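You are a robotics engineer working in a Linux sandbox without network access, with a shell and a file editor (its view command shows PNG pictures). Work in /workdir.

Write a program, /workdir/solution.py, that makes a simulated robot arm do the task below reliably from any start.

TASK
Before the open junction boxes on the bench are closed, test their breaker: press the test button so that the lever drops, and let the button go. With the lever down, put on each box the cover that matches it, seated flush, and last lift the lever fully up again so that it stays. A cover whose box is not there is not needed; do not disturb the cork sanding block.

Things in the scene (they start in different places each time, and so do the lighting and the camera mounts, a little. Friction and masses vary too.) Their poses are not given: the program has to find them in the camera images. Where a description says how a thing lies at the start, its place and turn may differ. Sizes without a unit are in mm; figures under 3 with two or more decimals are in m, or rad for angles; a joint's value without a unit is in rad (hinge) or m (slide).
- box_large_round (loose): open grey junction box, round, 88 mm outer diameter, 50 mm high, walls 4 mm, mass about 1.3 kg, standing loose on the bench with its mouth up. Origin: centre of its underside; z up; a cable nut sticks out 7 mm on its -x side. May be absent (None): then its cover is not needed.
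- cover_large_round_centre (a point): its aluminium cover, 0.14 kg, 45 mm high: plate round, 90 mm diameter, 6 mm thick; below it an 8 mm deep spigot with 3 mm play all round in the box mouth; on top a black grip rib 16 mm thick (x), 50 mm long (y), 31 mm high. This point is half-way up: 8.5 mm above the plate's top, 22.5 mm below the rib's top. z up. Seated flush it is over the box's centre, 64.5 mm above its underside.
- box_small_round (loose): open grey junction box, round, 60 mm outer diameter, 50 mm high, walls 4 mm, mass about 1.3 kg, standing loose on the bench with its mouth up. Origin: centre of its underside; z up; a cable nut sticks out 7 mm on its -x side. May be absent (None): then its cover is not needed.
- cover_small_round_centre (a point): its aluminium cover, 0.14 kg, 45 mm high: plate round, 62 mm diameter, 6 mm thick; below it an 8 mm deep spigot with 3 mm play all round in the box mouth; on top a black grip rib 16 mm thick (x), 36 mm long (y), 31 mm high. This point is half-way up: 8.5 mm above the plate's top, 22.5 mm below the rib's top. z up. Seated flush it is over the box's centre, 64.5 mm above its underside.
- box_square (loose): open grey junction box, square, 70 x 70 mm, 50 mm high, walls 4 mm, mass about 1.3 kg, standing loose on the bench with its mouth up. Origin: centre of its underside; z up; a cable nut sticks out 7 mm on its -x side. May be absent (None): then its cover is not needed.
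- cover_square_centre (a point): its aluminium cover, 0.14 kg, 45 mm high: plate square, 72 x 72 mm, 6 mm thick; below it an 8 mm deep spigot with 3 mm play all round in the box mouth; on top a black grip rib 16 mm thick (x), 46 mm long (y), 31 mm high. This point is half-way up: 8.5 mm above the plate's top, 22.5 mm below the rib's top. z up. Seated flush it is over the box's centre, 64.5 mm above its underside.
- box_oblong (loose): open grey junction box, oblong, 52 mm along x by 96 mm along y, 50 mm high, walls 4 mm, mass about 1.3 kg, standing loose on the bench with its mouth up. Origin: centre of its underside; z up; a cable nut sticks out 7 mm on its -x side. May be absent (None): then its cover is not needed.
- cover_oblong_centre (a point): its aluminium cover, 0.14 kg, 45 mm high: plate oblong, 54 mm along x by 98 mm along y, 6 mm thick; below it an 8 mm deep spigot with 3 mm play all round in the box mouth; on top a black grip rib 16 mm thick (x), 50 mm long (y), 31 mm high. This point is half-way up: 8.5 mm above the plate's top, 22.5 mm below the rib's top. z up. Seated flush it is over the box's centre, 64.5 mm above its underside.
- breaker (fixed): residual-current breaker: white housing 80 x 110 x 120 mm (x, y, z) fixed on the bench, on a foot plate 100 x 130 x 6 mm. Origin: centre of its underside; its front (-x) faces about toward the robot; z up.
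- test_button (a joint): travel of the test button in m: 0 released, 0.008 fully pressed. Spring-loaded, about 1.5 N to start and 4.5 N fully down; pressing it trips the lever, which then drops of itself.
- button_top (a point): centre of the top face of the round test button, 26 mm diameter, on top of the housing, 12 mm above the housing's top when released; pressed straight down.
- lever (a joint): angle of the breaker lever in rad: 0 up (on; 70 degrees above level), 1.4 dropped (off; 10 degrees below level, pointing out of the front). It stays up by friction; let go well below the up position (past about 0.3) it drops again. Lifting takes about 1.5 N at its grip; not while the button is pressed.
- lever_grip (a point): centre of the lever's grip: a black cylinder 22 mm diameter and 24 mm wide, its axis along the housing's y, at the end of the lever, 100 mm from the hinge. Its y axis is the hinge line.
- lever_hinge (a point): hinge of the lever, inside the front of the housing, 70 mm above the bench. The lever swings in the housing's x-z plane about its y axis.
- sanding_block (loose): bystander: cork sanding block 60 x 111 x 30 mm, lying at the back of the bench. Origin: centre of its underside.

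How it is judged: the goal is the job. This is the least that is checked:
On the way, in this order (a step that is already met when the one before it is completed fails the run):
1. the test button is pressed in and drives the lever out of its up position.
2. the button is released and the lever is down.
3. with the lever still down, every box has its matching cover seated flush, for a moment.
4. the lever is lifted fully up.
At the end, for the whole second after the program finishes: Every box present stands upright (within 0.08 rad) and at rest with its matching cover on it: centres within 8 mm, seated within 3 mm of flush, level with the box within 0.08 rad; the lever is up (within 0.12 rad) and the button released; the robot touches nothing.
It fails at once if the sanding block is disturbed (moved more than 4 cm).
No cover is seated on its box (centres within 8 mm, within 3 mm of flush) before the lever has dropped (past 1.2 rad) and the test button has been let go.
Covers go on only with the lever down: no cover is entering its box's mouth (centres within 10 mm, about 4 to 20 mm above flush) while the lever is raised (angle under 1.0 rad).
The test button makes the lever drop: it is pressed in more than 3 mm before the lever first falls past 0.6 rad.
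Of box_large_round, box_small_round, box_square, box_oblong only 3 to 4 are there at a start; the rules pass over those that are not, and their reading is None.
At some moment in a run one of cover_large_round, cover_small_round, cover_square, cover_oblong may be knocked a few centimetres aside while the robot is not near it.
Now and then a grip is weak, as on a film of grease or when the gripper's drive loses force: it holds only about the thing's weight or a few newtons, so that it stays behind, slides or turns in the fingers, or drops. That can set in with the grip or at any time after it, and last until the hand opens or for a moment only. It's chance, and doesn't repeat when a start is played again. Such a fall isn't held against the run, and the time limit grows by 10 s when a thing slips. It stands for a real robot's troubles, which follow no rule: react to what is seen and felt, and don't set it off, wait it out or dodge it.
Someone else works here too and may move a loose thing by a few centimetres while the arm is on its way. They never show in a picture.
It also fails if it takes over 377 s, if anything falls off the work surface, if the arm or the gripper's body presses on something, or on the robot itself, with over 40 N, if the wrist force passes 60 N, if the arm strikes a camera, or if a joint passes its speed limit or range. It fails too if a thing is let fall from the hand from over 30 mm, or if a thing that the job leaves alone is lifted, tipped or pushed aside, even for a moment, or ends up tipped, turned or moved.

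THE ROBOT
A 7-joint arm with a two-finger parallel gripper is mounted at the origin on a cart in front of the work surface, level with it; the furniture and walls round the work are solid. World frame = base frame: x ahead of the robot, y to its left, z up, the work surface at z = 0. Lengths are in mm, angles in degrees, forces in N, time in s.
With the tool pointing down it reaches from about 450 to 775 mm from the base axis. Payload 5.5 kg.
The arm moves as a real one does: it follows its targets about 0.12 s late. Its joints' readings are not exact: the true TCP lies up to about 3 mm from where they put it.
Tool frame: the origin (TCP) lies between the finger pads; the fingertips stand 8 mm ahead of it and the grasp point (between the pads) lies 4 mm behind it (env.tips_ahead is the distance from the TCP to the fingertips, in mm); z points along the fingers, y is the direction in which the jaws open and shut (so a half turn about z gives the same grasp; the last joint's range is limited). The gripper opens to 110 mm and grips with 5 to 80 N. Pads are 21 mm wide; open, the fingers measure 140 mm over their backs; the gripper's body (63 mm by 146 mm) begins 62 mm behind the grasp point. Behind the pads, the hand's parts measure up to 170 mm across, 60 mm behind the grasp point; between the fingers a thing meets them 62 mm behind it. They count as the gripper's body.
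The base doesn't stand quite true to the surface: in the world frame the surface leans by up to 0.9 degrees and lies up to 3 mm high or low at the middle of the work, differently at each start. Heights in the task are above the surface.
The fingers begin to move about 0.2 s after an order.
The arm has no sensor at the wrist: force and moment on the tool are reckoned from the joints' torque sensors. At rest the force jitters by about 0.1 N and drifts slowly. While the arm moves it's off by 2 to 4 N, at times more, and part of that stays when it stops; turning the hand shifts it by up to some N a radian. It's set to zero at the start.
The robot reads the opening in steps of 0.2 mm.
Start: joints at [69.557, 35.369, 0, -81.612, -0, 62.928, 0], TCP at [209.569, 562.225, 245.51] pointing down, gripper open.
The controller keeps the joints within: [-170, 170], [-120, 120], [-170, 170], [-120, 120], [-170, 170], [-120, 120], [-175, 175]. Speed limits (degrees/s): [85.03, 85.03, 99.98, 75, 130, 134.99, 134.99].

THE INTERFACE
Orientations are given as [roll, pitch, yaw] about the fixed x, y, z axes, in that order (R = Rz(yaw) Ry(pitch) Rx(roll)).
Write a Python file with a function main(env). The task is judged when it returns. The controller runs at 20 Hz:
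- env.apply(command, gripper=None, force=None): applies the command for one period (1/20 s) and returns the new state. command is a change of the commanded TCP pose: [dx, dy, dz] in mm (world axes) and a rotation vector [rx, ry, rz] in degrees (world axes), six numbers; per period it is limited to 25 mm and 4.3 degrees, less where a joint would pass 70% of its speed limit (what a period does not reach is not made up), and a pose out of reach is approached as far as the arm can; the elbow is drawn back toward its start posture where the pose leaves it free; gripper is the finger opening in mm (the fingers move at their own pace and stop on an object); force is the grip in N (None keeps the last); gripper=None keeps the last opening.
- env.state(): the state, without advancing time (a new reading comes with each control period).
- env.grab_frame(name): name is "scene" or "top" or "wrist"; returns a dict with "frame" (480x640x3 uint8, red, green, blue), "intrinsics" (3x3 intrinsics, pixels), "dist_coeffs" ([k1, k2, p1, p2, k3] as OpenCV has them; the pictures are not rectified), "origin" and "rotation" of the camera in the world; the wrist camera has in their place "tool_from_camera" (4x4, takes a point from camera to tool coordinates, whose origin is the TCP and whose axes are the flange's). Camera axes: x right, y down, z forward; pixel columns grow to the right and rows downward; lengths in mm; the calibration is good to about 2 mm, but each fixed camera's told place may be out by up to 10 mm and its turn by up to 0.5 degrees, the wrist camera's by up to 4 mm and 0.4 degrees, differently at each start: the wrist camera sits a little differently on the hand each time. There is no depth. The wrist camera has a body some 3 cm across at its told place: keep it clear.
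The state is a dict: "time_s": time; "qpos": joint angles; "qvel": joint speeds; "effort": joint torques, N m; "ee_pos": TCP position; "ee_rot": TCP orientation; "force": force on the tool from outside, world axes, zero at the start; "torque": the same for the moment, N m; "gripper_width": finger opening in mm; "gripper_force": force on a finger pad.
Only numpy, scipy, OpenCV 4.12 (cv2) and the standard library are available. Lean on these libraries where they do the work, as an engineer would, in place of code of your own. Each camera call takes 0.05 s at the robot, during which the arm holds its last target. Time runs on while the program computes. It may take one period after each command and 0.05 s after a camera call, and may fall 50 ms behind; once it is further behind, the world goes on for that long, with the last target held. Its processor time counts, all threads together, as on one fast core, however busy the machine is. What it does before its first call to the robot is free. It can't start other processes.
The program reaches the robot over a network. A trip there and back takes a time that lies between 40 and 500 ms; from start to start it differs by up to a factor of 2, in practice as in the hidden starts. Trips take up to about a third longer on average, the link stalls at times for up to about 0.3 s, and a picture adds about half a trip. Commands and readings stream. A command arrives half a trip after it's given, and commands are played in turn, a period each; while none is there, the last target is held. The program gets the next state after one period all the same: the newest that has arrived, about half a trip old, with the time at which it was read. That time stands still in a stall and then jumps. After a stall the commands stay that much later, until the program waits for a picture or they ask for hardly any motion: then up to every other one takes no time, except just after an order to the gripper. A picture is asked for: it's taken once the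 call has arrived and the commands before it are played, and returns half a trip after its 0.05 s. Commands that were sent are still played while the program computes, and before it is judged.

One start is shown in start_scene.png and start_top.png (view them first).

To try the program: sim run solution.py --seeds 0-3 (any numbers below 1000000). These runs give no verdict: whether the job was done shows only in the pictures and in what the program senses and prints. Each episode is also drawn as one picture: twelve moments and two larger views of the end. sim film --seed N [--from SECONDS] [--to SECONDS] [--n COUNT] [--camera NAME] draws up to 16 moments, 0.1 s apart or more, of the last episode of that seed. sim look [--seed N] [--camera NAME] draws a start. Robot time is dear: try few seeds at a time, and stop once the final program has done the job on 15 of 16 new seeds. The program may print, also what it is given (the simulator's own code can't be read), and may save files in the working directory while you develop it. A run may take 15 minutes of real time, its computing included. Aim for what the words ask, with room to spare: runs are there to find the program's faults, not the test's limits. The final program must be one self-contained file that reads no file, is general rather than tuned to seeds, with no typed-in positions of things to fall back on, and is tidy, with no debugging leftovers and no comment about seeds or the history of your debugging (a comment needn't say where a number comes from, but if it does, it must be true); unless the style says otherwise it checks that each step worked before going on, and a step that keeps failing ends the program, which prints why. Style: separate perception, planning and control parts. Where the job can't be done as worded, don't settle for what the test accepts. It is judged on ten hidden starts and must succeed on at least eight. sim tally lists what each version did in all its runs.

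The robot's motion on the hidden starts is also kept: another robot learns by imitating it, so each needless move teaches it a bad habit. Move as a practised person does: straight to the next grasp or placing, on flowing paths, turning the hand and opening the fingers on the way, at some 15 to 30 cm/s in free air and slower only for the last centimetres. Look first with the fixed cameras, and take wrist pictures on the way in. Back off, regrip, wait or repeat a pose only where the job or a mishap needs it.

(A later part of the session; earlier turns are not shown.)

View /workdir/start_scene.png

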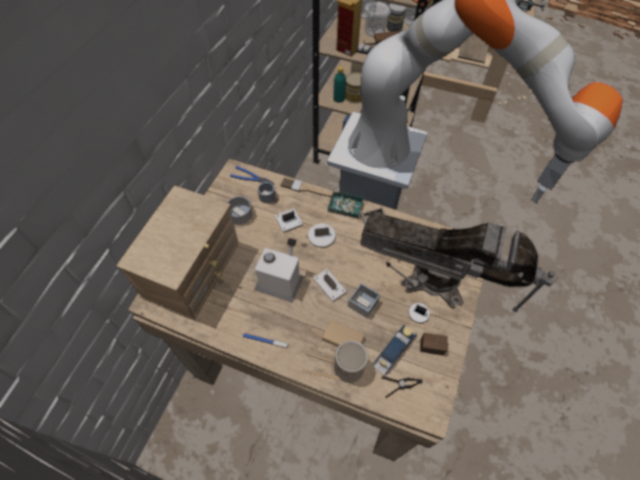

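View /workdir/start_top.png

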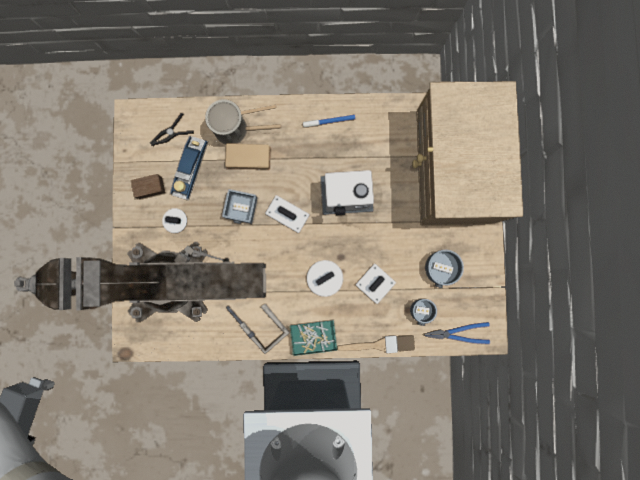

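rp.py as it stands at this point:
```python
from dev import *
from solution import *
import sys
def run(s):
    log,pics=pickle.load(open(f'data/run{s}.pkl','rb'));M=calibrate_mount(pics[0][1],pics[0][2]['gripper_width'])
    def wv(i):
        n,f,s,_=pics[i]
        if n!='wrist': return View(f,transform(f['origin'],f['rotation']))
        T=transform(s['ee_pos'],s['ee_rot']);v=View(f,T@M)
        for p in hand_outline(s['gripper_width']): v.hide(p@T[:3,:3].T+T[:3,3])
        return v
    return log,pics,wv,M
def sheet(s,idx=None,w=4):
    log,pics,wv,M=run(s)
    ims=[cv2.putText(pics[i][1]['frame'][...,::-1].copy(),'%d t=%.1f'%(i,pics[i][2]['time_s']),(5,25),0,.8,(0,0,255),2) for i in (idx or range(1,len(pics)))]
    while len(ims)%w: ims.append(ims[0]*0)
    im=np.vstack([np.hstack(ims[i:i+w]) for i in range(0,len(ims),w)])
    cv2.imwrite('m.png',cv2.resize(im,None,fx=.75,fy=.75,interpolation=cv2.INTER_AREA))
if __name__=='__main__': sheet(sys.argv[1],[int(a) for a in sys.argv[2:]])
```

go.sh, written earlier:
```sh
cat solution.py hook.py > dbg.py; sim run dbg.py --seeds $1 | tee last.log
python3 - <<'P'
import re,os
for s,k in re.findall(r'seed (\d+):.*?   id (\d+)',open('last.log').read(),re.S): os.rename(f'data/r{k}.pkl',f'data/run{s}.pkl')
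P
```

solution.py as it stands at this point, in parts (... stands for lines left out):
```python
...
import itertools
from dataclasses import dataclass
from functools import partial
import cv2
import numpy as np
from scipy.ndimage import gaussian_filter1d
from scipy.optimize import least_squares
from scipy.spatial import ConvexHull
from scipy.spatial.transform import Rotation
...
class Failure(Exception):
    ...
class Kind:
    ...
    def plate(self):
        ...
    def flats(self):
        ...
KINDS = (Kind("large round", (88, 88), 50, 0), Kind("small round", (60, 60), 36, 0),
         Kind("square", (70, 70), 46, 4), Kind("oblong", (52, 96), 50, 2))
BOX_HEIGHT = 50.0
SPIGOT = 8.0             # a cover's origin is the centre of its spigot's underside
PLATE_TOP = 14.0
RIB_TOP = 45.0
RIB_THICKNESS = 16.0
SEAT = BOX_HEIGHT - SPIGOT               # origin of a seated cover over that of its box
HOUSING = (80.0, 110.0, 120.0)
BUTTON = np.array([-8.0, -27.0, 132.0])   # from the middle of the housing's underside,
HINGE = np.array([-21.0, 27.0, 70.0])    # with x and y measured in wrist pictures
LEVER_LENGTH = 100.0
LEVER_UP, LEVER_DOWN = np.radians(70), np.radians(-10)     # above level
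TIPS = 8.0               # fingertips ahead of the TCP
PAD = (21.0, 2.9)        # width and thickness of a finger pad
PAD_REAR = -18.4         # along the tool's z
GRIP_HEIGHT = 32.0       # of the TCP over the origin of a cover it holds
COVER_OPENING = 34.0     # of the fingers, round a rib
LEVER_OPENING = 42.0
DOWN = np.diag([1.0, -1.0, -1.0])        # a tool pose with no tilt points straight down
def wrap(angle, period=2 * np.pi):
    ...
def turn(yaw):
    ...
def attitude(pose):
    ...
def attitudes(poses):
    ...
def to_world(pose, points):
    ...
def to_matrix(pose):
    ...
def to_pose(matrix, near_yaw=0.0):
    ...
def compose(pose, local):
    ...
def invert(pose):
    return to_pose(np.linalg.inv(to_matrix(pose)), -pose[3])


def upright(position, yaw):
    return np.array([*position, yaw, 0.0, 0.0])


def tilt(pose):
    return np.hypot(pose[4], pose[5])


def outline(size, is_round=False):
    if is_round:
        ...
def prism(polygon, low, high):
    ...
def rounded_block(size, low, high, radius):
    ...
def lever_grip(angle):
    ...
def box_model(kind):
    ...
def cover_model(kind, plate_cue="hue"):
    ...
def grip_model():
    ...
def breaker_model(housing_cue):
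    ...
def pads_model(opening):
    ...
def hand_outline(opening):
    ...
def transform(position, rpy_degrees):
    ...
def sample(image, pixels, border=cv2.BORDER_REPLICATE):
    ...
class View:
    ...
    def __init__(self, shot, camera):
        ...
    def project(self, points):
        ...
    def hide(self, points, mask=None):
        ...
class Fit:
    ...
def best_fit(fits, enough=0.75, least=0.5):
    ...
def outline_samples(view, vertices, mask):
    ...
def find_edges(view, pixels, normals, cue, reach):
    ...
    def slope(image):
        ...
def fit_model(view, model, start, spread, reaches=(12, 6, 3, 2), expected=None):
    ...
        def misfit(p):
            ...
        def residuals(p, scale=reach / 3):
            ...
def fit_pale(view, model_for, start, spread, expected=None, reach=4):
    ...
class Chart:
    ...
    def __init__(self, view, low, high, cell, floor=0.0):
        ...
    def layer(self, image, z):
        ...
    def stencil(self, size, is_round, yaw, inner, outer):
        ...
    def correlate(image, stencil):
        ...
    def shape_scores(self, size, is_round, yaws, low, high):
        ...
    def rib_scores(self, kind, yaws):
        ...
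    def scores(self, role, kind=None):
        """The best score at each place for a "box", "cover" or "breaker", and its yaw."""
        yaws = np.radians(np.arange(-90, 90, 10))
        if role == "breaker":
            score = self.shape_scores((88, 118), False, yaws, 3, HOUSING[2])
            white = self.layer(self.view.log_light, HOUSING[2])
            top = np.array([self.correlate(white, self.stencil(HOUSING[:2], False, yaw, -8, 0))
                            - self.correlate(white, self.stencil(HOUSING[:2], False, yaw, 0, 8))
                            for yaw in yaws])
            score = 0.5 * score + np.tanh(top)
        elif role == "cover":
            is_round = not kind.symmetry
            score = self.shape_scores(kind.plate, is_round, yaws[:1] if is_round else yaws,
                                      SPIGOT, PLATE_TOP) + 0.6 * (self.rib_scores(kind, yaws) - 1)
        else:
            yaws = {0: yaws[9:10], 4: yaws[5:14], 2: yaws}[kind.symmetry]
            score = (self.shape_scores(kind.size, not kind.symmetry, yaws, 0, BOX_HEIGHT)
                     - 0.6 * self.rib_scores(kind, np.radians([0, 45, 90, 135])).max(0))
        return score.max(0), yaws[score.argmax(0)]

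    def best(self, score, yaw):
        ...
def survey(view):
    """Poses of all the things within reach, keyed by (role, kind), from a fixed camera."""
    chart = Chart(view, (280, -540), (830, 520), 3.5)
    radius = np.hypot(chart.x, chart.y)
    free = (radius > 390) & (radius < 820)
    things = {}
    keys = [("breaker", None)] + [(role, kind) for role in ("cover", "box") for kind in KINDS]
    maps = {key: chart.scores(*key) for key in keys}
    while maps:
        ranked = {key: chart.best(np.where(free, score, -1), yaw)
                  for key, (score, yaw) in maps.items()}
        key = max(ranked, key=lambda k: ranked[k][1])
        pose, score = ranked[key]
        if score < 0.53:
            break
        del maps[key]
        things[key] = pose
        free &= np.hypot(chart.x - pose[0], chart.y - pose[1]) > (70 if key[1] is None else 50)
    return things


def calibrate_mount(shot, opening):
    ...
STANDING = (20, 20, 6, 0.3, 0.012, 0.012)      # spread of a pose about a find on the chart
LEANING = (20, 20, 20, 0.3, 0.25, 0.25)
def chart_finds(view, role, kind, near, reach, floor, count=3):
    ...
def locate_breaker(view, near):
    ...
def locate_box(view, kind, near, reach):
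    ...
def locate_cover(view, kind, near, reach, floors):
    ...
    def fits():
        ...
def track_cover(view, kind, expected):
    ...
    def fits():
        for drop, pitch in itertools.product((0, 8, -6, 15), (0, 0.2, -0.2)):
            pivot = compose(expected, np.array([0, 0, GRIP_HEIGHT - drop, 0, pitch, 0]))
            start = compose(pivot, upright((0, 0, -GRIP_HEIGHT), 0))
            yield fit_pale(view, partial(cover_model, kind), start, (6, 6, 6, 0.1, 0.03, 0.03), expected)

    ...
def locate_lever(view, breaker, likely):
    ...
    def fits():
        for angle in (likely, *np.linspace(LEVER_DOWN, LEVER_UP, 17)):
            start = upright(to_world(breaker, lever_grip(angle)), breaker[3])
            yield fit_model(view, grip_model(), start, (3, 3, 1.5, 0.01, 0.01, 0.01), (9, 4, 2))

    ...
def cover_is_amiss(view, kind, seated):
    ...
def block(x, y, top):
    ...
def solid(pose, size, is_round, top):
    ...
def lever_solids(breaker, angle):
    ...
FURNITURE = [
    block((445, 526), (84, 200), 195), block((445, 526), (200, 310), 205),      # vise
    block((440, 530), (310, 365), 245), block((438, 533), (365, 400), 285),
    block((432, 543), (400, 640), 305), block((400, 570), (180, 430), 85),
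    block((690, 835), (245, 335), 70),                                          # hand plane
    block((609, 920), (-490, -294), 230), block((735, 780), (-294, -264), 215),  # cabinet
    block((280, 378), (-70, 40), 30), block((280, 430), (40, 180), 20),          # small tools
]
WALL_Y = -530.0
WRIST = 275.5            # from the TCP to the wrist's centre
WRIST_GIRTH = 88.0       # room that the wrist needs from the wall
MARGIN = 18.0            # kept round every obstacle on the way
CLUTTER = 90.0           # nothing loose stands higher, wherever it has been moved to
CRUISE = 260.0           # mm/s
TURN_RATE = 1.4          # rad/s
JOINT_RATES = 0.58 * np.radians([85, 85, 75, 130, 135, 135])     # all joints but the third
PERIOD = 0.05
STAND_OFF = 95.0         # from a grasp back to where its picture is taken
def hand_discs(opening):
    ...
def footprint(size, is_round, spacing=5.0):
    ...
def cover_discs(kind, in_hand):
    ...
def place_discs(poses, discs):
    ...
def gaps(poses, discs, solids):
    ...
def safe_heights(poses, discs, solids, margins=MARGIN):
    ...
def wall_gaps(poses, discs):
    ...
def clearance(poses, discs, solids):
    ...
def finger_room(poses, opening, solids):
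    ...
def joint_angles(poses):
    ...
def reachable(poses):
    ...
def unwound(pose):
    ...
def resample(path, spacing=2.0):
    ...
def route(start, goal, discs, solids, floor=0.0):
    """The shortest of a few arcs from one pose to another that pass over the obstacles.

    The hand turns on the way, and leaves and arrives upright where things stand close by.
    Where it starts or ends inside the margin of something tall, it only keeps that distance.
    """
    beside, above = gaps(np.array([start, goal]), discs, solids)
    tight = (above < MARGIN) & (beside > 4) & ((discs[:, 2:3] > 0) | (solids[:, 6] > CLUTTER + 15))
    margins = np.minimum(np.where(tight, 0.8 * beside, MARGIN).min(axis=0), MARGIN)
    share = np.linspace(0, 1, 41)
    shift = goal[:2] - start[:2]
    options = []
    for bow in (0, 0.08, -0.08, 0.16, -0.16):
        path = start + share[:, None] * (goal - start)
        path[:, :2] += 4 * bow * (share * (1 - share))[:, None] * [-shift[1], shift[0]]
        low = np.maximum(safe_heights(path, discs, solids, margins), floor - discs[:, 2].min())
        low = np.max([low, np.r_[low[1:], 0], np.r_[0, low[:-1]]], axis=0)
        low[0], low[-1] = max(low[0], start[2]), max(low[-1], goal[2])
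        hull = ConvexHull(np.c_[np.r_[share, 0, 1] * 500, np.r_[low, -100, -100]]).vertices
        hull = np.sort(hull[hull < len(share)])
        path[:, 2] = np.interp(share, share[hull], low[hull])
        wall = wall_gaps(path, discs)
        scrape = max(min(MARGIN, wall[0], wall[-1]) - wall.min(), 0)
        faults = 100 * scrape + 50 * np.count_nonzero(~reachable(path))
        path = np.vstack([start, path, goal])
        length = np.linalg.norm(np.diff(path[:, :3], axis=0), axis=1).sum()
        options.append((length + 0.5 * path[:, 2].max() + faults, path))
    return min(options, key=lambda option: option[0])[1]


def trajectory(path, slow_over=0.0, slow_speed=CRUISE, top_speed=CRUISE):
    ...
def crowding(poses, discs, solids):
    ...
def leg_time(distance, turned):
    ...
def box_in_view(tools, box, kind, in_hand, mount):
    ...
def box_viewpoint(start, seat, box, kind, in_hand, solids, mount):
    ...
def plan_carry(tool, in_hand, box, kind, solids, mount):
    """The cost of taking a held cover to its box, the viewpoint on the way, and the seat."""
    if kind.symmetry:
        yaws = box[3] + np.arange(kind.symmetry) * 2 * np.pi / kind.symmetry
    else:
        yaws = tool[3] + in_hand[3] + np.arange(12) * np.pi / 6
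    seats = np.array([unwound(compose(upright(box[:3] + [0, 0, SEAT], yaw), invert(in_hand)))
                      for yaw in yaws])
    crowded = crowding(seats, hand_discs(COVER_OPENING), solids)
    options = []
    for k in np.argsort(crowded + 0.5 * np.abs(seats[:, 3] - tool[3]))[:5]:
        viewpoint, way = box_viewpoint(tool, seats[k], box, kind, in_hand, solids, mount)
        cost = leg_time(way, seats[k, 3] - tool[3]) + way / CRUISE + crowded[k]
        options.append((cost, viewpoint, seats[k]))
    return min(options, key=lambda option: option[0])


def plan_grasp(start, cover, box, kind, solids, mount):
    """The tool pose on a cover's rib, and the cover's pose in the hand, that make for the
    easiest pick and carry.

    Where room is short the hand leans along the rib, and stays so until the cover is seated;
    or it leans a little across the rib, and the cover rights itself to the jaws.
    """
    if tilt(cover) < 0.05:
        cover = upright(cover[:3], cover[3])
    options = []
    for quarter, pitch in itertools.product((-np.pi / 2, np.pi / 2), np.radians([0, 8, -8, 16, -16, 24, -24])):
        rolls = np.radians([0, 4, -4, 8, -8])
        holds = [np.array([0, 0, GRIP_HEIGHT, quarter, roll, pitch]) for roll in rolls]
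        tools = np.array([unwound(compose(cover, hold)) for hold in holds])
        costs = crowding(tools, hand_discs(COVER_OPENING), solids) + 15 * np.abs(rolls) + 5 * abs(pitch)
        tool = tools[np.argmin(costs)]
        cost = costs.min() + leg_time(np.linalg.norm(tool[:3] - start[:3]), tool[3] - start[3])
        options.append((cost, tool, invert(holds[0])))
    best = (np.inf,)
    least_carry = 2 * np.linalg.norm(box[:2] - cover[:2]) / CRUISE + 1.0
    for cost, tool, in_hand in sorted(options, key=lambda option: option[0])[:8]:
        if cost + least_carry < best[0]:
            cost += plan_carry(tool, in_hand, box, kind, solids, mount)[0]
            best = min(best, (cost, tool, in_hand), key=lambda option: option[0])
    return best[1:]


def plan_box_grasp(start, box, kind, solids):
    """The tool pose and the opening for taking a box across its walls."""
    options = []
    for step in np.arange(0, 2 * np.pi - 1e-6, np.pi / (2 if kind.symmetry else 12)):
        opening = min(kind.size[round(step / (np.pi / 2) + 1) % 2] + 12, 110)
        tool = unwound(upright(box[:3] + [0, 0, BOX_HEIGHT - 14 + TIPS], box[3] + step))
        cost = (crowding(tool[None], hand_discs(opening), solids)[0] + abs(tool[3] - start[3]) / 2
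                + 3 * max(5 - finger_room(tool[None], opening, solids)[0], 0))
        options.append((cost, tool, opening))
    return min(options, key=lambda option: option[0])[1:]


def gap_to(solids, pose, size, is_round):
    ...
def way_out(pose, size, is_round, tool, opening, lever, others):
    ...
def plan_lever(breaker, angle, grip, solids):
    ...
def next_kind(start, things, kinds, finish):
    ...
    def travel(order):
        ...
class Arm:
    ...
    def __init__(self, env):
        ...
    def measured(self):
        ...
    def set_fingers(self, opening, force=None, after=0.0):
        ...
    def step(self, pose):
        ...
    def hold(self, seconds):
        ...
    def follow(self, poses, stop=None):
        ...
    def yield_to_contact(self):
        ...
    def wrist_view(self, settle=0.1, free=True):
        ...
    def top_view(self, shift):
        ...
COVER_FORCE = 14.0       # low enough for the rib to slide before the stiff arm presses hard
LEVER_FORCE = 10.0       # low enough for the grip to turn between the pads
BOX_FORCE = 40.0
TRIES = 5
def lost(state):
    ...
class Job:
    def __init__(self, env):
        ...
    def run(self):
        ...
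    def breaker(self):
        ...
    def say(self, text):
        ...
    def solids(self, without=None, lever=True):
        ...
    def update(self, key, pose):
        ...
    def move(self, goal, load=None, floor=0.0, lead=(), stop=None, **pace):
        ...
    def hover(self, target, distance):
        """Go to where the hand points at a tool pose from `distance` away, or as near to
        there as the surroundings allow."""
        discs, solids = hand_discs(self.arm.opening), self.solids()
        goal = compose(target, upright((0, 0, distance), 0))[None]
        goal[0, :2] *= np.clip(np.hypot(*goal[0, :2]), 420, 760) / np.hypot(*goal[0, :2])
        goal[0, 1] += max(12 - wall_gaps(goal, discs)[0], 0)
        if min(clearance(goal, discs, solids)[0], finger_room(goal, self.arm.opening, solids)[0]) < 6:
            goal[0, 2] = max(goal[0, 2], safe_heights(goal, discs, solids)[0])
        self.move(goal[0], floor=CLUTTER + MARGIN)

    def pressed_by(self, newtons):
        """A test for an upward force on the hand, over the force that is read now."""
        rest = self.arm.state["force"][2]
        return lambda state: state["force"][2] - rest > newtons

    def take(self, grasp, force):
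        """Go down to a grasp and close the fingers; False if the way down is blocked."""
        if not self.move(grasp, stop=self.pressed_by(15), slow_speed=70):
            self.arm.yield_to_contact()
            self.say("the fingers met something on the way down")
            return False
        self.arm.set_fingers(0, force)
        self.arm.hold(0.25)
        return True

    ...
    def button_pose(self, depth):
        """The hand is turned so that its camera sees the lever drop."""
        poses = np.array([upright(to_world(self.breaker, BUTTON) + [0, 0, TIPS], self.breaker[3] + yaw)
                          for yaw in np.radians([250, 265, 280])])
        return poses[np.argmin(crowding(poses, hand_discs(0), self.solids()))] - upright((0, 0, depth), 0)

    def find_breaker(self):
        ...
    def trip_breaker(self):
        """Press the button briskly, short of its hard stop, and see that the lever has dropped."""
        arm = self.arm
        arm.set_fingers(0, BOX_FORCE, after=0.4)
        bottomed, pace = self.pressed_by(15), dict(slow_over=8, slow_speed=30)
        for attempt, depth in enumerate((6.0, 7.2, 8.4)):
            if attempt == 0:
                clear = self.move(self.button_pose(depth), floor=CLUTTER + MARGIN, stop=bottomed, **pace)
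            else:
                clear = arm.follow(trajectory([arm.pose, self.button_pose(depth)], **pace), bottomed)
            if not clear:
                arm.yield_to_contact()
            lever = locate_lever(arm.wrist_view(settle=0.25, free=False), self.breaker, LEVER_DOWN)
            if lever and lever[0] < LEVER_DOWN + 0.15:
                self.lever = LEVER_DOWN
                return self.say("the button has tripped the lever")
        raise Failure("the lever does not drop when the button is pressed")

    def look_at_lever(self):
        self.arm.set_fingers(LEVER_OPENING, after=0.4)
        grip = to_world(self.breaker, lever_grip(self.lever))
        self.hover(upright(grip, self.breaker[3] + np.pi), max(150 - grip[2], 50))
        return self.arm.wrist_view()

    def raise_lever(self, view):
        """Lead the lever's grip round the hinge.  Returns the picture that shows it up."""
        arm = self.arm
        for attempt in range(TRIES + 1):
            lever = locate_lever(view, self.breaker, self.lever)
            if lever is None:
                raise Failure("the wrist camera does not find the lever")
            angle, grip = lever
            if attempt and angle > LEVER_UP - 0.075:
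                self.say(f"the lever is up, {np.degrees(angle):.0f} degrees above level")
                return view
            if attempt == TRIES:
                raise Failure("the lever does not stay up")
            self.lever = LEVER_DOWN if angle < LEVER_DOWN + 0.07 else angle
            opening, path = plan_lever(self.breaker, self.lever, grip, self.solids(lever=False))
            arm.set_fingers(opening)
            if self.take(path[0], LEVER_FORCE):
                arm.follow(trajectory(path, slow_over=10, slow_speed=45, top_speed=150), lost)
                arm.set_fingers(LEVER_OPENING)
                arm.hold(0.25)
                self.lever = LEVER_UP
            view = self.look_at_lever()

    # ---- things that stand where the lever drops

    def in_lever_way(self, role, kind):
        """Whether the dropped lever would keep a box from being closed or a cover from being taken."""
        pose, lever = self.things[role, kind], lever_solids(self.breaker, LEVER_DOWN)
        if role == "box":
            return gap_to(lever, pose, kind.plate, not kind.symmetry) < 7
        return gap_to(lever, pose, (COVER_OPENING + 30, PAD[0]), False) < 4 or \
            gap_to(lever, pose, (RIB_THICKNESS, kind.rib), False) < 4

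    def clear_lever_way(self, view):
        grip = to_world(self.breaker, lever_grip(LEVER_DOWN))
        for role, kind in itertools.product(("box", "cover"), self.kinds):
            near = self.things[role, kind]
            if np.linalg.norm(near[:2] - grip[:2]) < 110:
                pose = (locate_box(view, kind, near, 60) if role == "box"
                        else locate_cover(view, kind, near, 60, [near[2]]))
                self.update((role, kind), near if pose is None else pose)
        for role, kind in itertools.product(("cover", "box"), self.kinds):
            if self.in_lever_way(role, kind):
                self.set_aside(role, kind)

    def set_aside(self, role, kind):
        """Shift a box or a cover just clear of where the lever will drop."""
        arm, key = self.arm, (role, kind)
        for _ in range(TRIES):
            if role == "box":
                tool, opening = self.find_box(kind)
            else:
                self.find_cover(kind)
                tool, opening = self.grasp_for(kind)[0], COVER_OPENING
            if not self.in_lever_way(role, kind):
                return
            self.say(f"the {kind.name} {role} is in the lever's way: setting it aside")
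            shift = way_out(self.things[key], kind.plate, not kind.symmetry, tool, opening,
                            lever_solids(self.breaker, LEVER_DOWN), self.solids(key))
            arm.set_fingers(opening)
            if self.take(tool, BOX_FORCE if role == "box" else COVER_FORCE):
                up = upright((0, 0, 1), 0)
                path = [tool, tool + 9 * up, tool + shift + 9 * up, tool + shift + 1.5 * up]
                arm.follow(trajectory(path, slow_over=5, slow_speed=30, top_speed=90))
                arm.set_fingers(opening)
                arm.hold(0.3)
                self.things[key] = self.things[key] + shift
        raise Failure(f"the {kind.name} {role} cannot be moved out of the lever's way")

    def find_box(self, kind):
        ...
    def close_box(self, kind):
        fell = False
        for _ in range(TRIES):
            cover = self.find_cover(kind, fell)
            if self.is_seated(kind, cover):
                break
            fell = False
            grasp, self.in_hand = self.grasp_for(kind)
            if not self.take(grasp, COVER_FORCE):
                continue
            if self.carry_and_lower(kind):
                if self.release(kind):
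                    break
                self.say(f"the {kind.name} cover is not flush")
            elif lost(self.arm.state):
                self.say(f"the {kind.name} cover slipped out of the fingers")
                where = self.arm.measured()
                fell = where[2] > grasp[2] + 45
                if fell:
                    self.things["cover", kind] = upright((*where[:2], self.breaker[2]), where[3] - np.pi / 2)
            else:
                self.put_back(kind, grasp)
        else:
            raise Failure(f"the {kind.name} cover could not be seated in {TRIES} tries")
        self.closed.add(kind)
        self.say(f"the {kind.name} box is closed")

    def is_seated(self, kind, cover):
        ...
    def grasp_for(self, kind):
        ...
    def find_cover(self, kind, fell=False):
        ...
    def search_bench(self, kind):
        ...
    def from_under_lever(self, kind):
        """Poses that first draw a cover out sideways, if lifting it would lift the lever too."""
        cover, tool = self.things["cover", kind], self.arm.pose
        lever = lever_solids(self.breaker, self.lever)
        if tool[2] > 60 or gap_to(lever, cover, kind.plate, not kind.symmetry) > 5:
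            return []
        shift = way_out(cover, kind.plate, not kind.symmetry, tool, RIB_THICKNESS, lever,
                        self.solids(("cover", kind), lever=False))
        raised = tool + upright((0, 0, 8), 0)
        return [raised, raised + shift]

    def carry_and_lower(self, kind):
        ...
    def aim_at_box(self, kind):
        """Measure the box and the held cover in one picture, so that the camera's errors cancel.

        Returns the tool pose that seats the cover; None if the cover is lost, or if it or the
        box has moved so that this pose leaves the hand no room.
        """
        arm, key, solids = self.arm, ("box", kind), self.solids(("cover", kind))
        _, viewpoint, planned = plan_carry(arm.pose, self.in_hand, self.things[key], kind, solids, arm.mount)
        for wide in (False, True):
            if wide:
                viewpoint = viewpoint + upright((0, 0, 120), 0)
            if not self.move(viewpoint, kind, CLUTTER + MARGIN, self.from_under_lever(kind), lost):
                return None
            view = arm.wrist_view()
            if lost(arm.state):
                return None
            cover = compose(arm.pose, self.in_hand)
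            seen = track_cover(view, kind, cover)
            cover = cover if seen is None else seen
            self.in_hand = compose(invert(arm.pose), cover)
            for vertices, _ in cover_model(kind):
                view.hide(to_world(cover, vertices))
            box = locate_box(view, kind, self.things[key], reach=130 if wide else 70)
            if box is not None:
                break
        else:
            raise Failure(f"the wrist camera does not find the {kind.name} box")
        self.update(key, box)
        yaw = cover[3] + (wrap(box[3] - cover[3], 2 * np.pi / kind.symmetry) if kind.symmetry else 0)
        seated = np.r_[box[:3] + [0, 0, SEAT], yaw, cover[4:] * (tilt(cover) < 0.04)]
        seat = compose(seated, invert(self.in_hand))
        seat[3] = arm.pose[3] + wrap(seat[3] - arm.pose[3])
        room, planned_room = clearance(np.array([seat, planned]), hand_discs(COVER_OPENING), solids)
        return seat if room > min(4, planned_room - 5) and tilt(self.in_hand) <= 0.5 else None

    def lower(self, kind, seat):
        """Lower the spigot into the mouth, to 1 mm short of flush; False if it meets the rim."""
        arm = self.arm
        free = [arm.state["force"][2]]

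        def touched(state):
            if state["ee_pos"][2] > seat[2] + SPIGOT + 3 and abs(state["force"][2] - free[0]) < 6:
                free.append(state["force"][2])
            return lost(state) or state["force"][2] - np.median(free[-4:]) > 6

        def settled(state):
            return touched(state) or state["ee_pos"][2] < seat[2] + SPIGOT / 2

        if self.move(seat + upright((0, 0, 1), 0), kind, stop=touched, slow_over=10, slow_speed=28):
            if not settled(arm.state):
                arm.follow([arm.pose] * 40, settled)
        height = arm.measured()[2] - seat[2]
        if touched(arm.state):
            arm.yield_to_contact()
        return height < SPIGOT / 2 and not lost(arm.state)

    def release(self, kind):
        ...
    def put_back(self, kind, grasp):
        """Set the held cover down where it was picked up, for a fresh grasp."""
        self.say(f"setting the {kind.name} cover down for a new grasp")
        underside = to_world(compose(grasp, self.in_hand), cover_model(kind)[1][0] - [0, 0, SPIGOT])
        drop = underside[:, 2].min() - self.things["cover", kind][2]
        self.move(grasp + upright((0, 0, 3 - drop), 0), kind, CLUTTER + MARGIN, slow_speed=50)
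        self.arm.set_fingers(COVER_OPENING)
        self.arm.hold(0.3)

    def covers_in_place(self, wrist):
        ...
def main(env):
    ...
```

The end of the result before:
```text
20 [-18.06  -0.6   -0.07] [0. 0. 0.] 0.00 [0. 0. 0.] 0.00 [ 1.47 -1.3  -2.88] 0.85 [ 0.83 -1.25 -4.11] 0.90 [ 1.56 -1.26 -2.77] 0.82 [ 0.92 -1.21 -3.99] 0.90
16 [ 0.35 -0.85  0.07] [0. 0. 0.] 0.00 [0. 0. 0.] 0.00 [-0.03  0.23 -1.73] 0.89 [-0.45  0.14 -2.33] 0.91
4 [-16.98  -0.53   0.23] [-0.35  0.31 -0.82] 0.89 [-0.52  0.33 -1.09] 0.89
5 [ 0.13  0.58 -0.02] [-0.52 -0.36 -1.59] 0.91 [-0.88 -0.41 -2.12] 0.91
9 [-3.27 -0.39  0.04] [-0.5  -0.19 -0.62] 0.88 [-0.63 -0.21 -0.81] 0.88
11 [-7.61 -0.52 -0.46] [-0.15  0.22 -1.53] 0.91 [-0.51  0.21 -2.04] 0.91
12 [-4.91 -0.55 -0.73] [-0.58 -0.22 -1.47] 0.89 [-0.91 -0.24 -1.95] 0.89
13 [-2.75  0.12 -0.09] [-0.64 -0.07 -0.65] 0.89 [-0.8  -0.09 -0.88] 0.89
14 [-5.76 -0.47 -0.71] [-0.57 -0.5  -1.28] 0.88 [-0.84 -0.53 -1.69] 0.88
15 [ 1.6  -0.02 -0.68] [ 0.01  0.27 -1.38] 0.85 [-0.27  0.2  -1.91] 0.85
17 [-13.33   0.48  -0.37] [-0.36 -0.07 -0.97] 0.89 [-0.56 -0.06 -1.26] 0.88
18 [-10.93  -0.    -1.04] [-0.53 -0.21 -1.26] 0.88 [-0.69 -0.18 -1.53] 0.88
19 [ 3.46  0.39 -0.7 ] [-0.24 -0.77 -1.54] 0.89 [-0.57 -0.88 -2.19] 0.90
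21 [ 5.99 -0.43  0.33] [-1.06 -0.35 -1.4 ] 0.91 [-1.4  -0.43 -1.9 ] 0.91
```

```bash
cd /workdir; python3 - <<'E'
s=open('solution.py').read()
def rep(a,b):
    global s
    assert a in s,a
    s=s.replace(a,b)
rep("(3, 3, 1.5, 0.01, 0.01, 0.01), (9, 4, 2))","(3, 3, 1.5, 0.01, 0.01, 0.01))")
a=s.index("        bottomed, pace = ");b=s.index("    def look_at_lever")
s=s[:a]+'''        bottomed, pace = self.pressed_by(15), dict(slow_over=8, slow_speed=30)
        clear = self.move(self.button_pose(6.2), floor=CLUTTER + MARGIN, stop=bottomed, **pace)
        for _ in range(3):
            if not clear:
                arm.yield_to_contact()
            lever = locate_lever(arm.wrist_view(settle=0.25, free=False), self.breaker, LEVER_DOWN)
            if lever and lever[0] < LEVER_DOWN + 0.15:
                self.lever = LEVER_DOWN
                return self.say("the button has tripped the lever")
            if lever and lever[0] > LEVER_UP - 0.3:
                clear = arm.follow(trajectory([arm.pose, arm.pose - raised(1.5)], **pace), bottomed)
        raise Failure("the lever is not seen to drop when the button is pressed")

'''+s[b:]
rep('''def tilt(pose)''','''def raised(height):
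    return upright((0, 0, height), 0)


def tilt(pose)''')
import re
s=s.replace("upright((0, 0, depth), 0)","raised(depth)").replace("upright((0, 0, distance), 0)","raised(distance)").replace("upright((0, 0, 120), 0)","raised(120)").replace("seat + upright((0, 0, 1), 0)","seat + raised(1)").replace("upright((0, 0, 3 - drop), 0)","raised(3 - drop)").replace("upright((0, 0, -GRIP_HEIGHT), 0)","raised(-GRIP_HEIGHT)")
rep('''        raised = tool + upright((0, 0, 8), 0)
        return [raised, raised + shift]''','''        return [tool + raised(8), tool + raised(8) + shift]''')
rep('''                up = upright((0, 0, 1), 0)
                path = [tool, tool + 9 * up, tool + shift + 9 * up, tool + shift + 1.5 * up]''','''                path = [tool, tool + raised(9), tool + shift + raised(9), tool + shift + raised(1.5)]''')
rep('''        rolls = np.radians([0, 4, -4, 8, -8])
        holds = [np.array([0, 0, GRIP_HEIGHT, quarter, roll, pitch]) for roll in rolls]
''','''        holds = [np.array([0, 0, GRIP_HEIGHT + 15 * abs(roll), quarter, roll, pitch]) for roll in rolls]
''')
rep('''    options = []
    for quarter, pitch in itertools.product((-np.pi / 2, np.pi / 2), np.radians([0, 8, -8, 16, -16, 24, -24])):
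''','''    pitches, rolls = np.radians(np.arange(-24, 25, 8)), np.radians(np.arange(-16, 17, 4))
    options = []
    for quarter, pitch in itertools.product((-np.pi / 2, np.pi / 2), pitches):
''')
rep("invert(holds[0])","invert(holds[len(rolls) // 2])")
rep('''def plan_box_grasp''','''def rib_opening(grasp, solids):
    """The opening for coming down round a rib, narrowed where something stands close by."""
    for opening in (COVER_OPENING, 28):
        if finger_room(grasp[None], opening, solids)[0] > 3:
            return opening
    return 23


def plan_box_grasp''')
rep('''    def take(self, grasp, force):
        """Go down to a grasp and close the fingers; False if the way down is blocked."""
''','''    def take(self, grasp, opening, force):
        """Go down to a grasp and close the fingers; False if the way down is blocked."""
        if clearance(grasp[None], hand_discs(opening), np.array(FURNITURE))[0] < -4:
            raise Failure("the hand has no room for a grasp between the wall and the furniture")
        self.arm.set_fingers(opening)
''')
rep('''            arm.set_fingers(opening)
            if self.take(path[0], LEVER_FORCE):''','''            if self.take(path[0], opening, LEVER_FORCE):''')
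rep('''            arm.set_fingers(opening)
            if self.take(tool, BOX_FORCE''','''            if self.take(tool, opening, BOX_FORCE''')
rep('''                tool, opening = self.grasp_for(kind)[0], COVER_OPENING
''','''                tool = self.grasp_for(kind)[0]
                opening = rib_opening(tool, self.solids(key))
''')
rep("if not self.take(grasp, COVER_FORCE):",'if not self.take(grasp, rib_opening(grasp, self.solids(("cover", kind))), COVER_FORCE):')
a=s.index("    def in_lever_way");b=s.index("    def clear_lever_way")
s=s[:a]+'''    def in_lever_way(self, role, kind, spare=5):
        """Whether the dropped lever would keep a box from being closed or a cover from being taken."""
        pose, lever = self.things[role, kind], lever_solids(self.breaker, LEVER_DOWN)
        if role == "box":
            return gap_to(lever, pose, kind.plate, not kind.symmetry) < 2 + spare
        fingers, rib = (RIB_THICKNESS + 40, PAD[0]), (RIB_THICKNESS, kind.rib)
        return min(gap_to(lever, pose, size, False) for size in (fingers, rib)) < 1 + spare

'''+s[b:]
rep('''            fell = False
            grasp,''','''            fell = False
            jammed = [role for role in ("cover", "box") if self.in_lever_way(role, kind, spare=0)]
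            if jammed:
                self.raise_lever(self.look_at_lever())
                self.set_aside(jammed[0], kind)
                self.trip_breaker()
                continue
            grasp,''')
rep('''            if lever is None:
                raise Failure("the wrist camera does not find the lever")
''','''            if lever is None:
                self.lever = LEVER_UP + LEVER_DOWN - self.lever
                lever = locate_lever(self.look_at_lever(), self.breaker, self.lever)
            if lever is None:
                raise Failure("the wrist camera does not find the lever")
''')
open('solution.py','w').write(s)
E
python3 t5.py | grep -v "lean \[0. 0.\]" | cut -c1-130
rm pics/look_*; for s in $(seq 200 259); do sim look --seed $s --camera top; done > looks.txt; cat > t13.py <<'E'
from rp import *
import solution as S
c=dict(load(0)['top']);c['origin']=np.array([487,-52,1437.]);c['rotation']=[-175.3,.2,-90.5]
ob=Chart.best
for i,l in enumerate(open('looks.txt')):
    c['frame']=cv2.imread(l.split()[-1])[...,::-1].copy();L=[]
    def b(s,sc,y):
        r=ob(s,sc,y);L.append(r);return r
    Chart.best=b;th=survey(View(c,transform(c['origin'],c['rotation'])))
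    acc=[max(sc for p,sc in L if (p==q).all()) for q in th.values()]
    print(200+i,len(th),'min %.2f'%min(acc),'rej %.2f'%(L[-1][1] if len(th)<9 else 0),end=' | ' if i%4<3 else '\n')
E
python3 t13.py
```

```text
[-10.02  44.02  -0.47 -70.59   0.35  65.4  -70.5 ] [[-10.28  44.02 -70.59  -0.    65.4  -70.28]]
0 9 press clr 69
   lever 42 49.63518223330696
1 9 press clr 69
   lever 42 49.63518223330696
2 9 press clr 57
   large round  turn  -70  -30 lean [ 0. -8.] clr  16  24 path  16 view z 152 vis 0.85 detour   0 zmax 126 126 181 152 T 7.8 reach
   lever 42 49.63518223330696
3 8 press clr 51
   square       turn    0   50 lean [0. 8.] clr  21  14 path  14 view z 152 vis 1.00 detour   3 zmax 126 126 152 152 T 5.3 reach 1
   lever 42 49.63518223330696
4 8 press clr 35
   small round  turn  -20    0 lean [  4. -16.] clr  14 122 path  14 view z 152 vis 0.90 detour   0 zmax 188 124 152 152 T 7.3 rea
   oblong       turn   70  -10 lean [-8.  0.] clr  14  25 path  14 view z 152 vis 0.91 detour  76 zmax 128 128 152 152 T 5.4 reach
   lever 42 49.63518223330696
5 8 press clr 69
   oblong       turn  -40   90 lean [-0. -8.] clr  31  44 path  26 view z 190 vis 0.94 detour   0 zmax 152 126 189 189 T 6.5 reach
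   lever 42 66.0
6 8 press clr 43
   lever 42 49.63518223330696
7 9 press clr 69
   oblong       turn  -40   60 lean [-0. -8.] clr  18 120 path  13 view z 152 vis 0.84 detour  31 zmax 188 126 152 152 T 6.0 reach
   lever 42 49.63518223330696
8 8 press clr 54
   lever 42 49.63518223330696
9 9 press clr 69
   square       turn   40  -50 lean [-0. -8.] clr  22  94 path  22 view z 152 vis 1.00 detour   1 zmax 187 126 152 152 T 6.0 reach
   oblong       turn   40 -150 lean [ -0. -24.] clr  22  11 path  11 view z 152 vis 0.84 detour  16 zmax 118 118 157 245 T 7.2 rea
   lever 42 49.63518223330696
10 8 press clr 46
   lever 42 49.63518223330696
11 9 press clr 31
   ASIDE box square [10.  0.  0.] 82 [ -0. -25.] [27.09] [57.06] False 0.020010952999999887
   lever 42 49.63518223330696
12 8 press clr 54
   small round  turn   60    0 lean [ 0. -8.] clr 109  26 path  26 view z 152 vis 1.00 detour   4 zmax 151 126 152 152 T 5.9 reach
   lever 42 55.0
13 9 press clr 69
   square       turn  -10   20 lean [0. 8.] clr  19  98 path  19 view z 152 vis 1.00 detour   0 zmax 126 126 152 152 T 5.3 reach 1
   small round  turn    0   30 lean [-0. -8.] clr  56  17 path  15 view z 152 vis 0.85 detour  17 zmax 126 126 152 152 T 5.0 reach
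   lever 42 49.63518223330696
14 8 press clr 69
   ASIDE box large round [240.   0.   0.] 100 [-56.57  56.57] [19.25] [40.2] False 0.021598345000001018
   lever 42 49.63518223330696
15 8 press clr 28
   small round  turn   50 -120 lean [-4. -8.] clr  50  21 path  19 view z 152 vis 1.00 detour   0 zmax 152 126 153 152 T 6.8 reach
   lever 42 49.63518223330696
200 8 min 0.72 rej 0.34 | 201 9 min 0.57 rej 0.00 | 202 9 min 0.74 rej 0.00 | 203 9 min 0.71 rej 0.00
204 9 min 0.74 rej 0.00 | 205 8 min 0.69 rej 0.32 | 206 9 min 0.68 rej 0.00 | 207 9 min 0.73 rej 0.00
208 8 min 0.68 rej 0.30 | 209 9 min 0.67 rej 0.00 | 210 9 min 0.69 rej 0.00 | 211 8 min 0.69 rej 0.33
212 9 min 0.63 rej 0.00 | 213 9 min 0.71 rej 0.00 | 214 9 min 0.67 rej 0.00 | 215 9 min 0.73 rej 0.00
216 8 min 0.75 rej 0.37 | 217 9 min 0.62 rej 0.00 | 218 9 min 0.71 rej 0.00 | 219 7 min 0.63 rej 0.39
220 9 min 0.64 rej 0.00 | 221 9 min 0.64 rej 0.00 | 222 8 min 0.65 rej 0.28 | 223 8 min 0.73 rej 0.33
224 8 min 0.69 rej 0.30 | 225 9 min 0.64 rej 0.00 | 226 8 min 0.63 rej 0.22 | 227 8 min 0.64 rej 0.40
228 9 min 0.67 rej 0.00 | 229 8 min 0.72 rej 0.30 | 230 9 min 0.70 rej 0.00 | 231 9 min 0.64 rej 0.00
232 8 min 0.66 rej 0.21 | 233 8 min 0.73 rej 0.39 | 234 8 min 0.70 rej 0.38 | 235 8 min 0.69 rej 0.37
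236 9 min 0.66 rej 0.00 | 237 9 min 0.71 rej 0.00 | 238 9 min 0.68 rej 0.00 | 239 8 min 0.71 rej 0.32
240 8 min 0.69 rej 0.36 | 241 8 min 0.70 rej 0.43 | 242 8 min 0.70 rej 0.20 | 243 8 min 0.65 rej 0.40
244 9 min 0.63 rej 0.00 | 245 9 min 0.66 rej 0.00 | 246 9 min 0.68 rej 0.00 | 247 9 min 0.70 rej 0.00
248 8 min 0.67 rej 0.31 | 249 8 min 0.67 rej 0.34 | 250 8 min 0.70 rej 0.33 | 251 9 min 0.74 rej 0.00
252 9 min 0.68 rej 0.00 | 253 9 min 0.70 rej 0.00 | 254 9 min 0.65 rej 0.00 | 255 9 min 0.76 rej 0.00
256 9 min 0.64 rej 0.00 | 257 8 min 0.67 rej 0.36 | 258 9 min 0.72 rej 0.00 | 259 8 min 0.74 rej 0.28
```

```bash
cd /workdir; cat > t14.py <<'E'
from rp import *
c=dict(load(0)['top']);c['origin']=np.array([487,-52,1437.]);c['rotation']=[-175.3,.2,-90.5]
F=open('looks.txt').read().split()[1::2];ims=[]
for s in(219,201,217,241):
    c['frame']=cv2.imread(F[s-200])[...,::-1].copy();v=View(c,transform(c['origin'],c['rotation']));th=survey(v)
    im=cv2.resize(c['frame'][...,::-1],None,fx=2,fy=2)
    for (r,k),p in th.items():
        for V,_ in breaker_model('hue') if k is None else box_model(k) if r=='box' else cover_model(k): cv2.polylines(im,[cv2.convexHull((v.project(to_world(p,V))*2+.5).round().astype('i4'))],True,(0,0,255) if r=='box' else (0,255,0))
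    ims.append(im[250:750,180:1100])
cv2.imwrite('m.png',np.vstack([np.hstack(ims[:2]),np.hstack(ims[2:])]))
E
python3 t14.py
```

View /workdir/m.png

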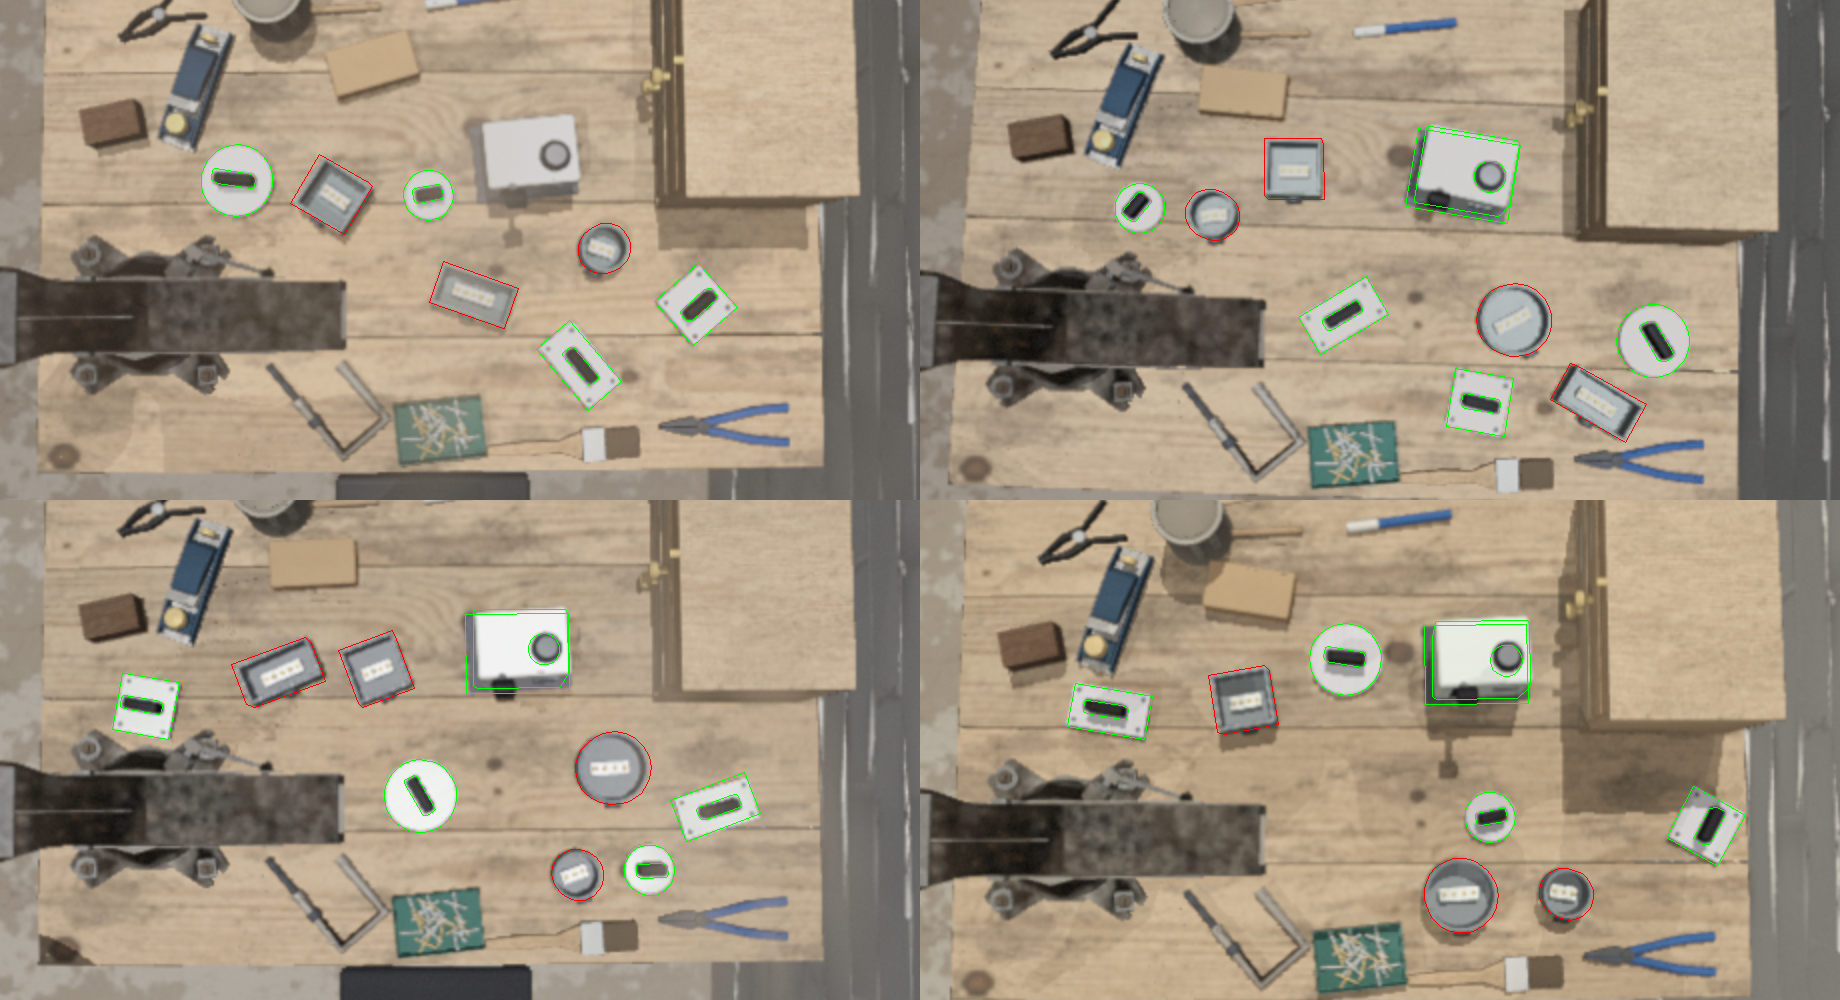

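```bash
cd /workdir; python3 - <<'E'
s=open('solution.py').read()
def rep(a,b):
    global s
    assert a in s,a
    s=s.replace(a,b)
rep("score = 0.5 * score + np.tanh(top)","score = score + np.tanh(top)")
rep('''        if score < 0.53:
            break
        del maps[key]
''','''        del maps[key]
        if score < (0.52 if key[0] == "box" else 0.42):      # only a box may be absent
            continue
''')
open('solution.py','w').write(s)
E
python3 t13.py | tr '|' '\n' | awk '{print $2,$4}' | sort | awk '{c[$1]++; if(!($1 in m))m[$1]=$2} END{for(k in c)print k,c[k],m[k]}'; python3 t11.py | sed -n 2p
cp hook.py hook0.py; cat >> hook.py <<'E'
_ap=_Env.apply
def _apply(s,c,**k):
    st=s.e.state();n=getattr(s,'n',0);d=getattr(s,'drop',0)
    if d>0:
        s.drop-=1
        if d==1:k=dict(gripper=0)
    elif n<3 and 15<st['gripper_width']<17 and st['ee_pos'][2]>135 and np.hypot(*c[:2])>6 and st['time_s']>getattr(s,'t',0)+14:
        s.n=n+1;s.t=st['time_s'];s.drop=4;k=dict(gripper=19);print('   DROP',st['time_s'],st['ee_pos'])
    return _ap(s,c,**k)
_Env.apply=_apply
E
bash go.sh 3; cp hook.py hook_drop.py; cp hook0.py hook.py
```

```text
8 26 0.63
9 34 0.62
[ 1.4  0.8  0.1 -0.2  0.7  0.1  1.4  0.8 -0.1  0.1  1.   1.1  0.8  0.4] mean 0.60 sd 0.50
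seed 3: stopped at 15.91 s: the force at the wrist passed 60 N (15.91 s, 1.11 s of it while the program computed)
  peaks (forces smoothed over 0.04 s; joint_speed as a share of its limit): {'wrist_N': 62.34, 'joint_speed': 0.58}; upsets: ['cover_large_round was moved 25 mm at 4.8 s']
  printed:
            fit [ 678.7 -134.2   -0.9] [ 0.6 -0.  -1.1] q 0.93 seen 1.00 0.06s
            fit [ 557.3 -108.1   48.4] [ 0.6 -0.1 -0. ] q 0.89 seen 1.00 0.01s
      8.2 s  the button has tripped the lever
            fit [ 430.  -154.8   -5.5] [-31.2   0.2  -0.7] q 0.99 seen 1.00 0.05s
     10.4 s  the large round cover is 30 mm from where it was expected
            fit [580.2  43.1 120.3] [329.    1.4   0.2] q 0.87 seen 0.27 0.02s
            fit [645.   72.3  -0.6] [ 0.1 -0.2 -0.4] q 0.94 seen 0.88 0.02s
       DROP 14.875 [580.15663058  43.12782029 151.93159849]
       id 477323
seed 3 drawn, picture: /workdir/pics/film_38_3.png
1 run
```

```bash
cd /workdir; python3 - <<'E'
from rp import *
log,pics,wv,M=run(3)
for c,k,r in log[-24:]: print(round(r['time_s'],2),c[:3],k,r['ee_pos'],r['force'][2].round(1),round(r['gripper_width'],1),round(r['gripper_force'],1))
E
sim film --seed 3 --from 15.1 --to 15.9 --n 9 --camera wrist
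```

View /workdir/pics/part_5_3.png

```text
14.61 [ 0.19  0.03 -0.01] {} [580.13  43.15 151.93] -3.6 16.0 14.0
14.66 [ 0.57  0.09 -0.04] {} [580.13  43.15 151.93] -3.7 16.0 14.0
14.71 [ 1.32  0.24 -0.1 ] {} [580.13  43.15 151.93] -3.9 16.0 14.0
14.77 [ 2.49  0.5  -0.21] {} [580.13  43.15 151.93] -3.9 16.0 14.0
14.82 [ 3.95  0.9  -0.44] {} [580.13  43.15 151.93] -3.8 16.0 14.0
14.88 [ 5.43  1.42 -0.9 ] {} [580.16  43.13 151.93] -3.8 16.0 14.0
14.93 [ 6.62  2.02 -1.75] {'gripper': 19} [580.25  43.19 151.92] -3.7 16.0 14.0
14.93 [ 7.3   2.62 -3.13] {} [580.25  43.19 151.92] -3.7 16.0 14.0
14.93 [ 7.41  3.11 -4.93] {} [580.25  43.19 151.92] -3.7 16.0 14.0
14.93 [ 7.03  3.43 -6.74] {} [580.25  43.19 151.92] -3.7 16.0 14.0
14.93 [ 6.3   3.53 -8.01] {'gripper': 0} [580.25  43.19 151.92] -3.7 16.0 14.0
15.14 [ 5.35  3.36 -8.41] {} [585.19  44.16 151.52] -2.9 16.0 14.0
15.19 [ 4.23  2.91 -7.94] {} [587.16  44.59 151.31] -2.9 16.0 14.0
15.25 [ 3.02  2.23 -6.89] {} [588.15  44.79 151.16] -2.0 16.0 14.0
15.3 [ 1.9   1.47 -5.61] {} [588.48  44.83 151.11] -2.2 16.0 14.0
15.37 [ 1.02  0.82 -4.36] {} [590.71  45.41 150.77] -1.4 16.0 14.0
15.42 [ 0.45  0.37 -3.31] {} [595.02  46.65 149.8 ] -2.6 16.0 14.0
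15.49 [ 0.16  0.13 -2.51] {} [604.34  49.65 146.6 ] -2.4 16.0 14.0
15.54 [ 0.04  0.03 -1.97] {} [611.34  52.38 142.66] 0.2 17.2 0.0
15.59 [ 0.    0.   -1.65] {} [618.32  55.52 137.11] 1.4 18.4 0.0
15.64 [ 0.    0.   -1.49] {} [624.84  58.86 130.17] 0.6 18.9 0.0
15.69 [ 0.    0.   -1.42] {} [630.51  62.18 122.43] -1.6 18.9 0.0
15.72 [ 0.    0.   -1.37] {} [633.76  64.26 117.19] -1.6 18.4 0.0
15.78 [ 0.    0.   -1.29] {} [637.73  66.99 109.69] -1.5 8.5 0.0
picture: /workdir/pics/part_5_3.png
```

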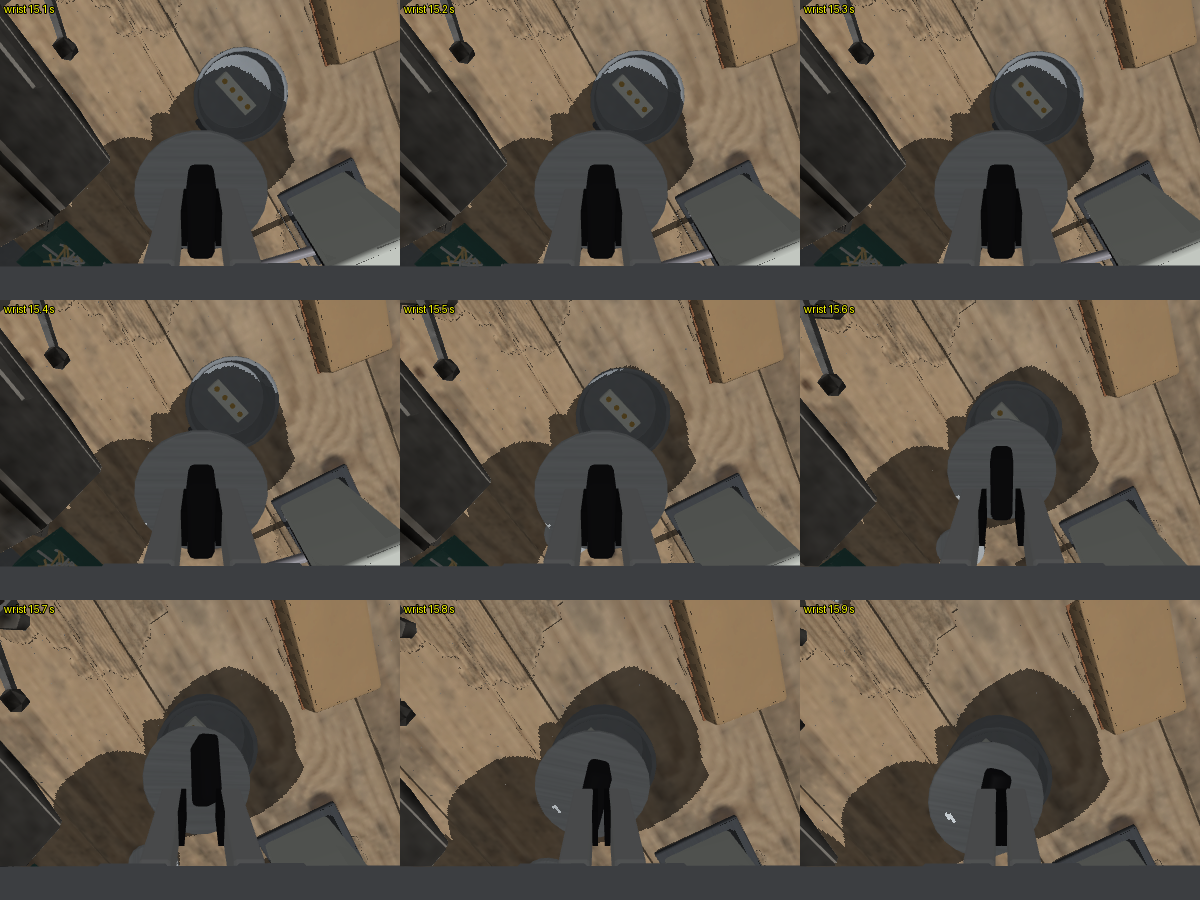

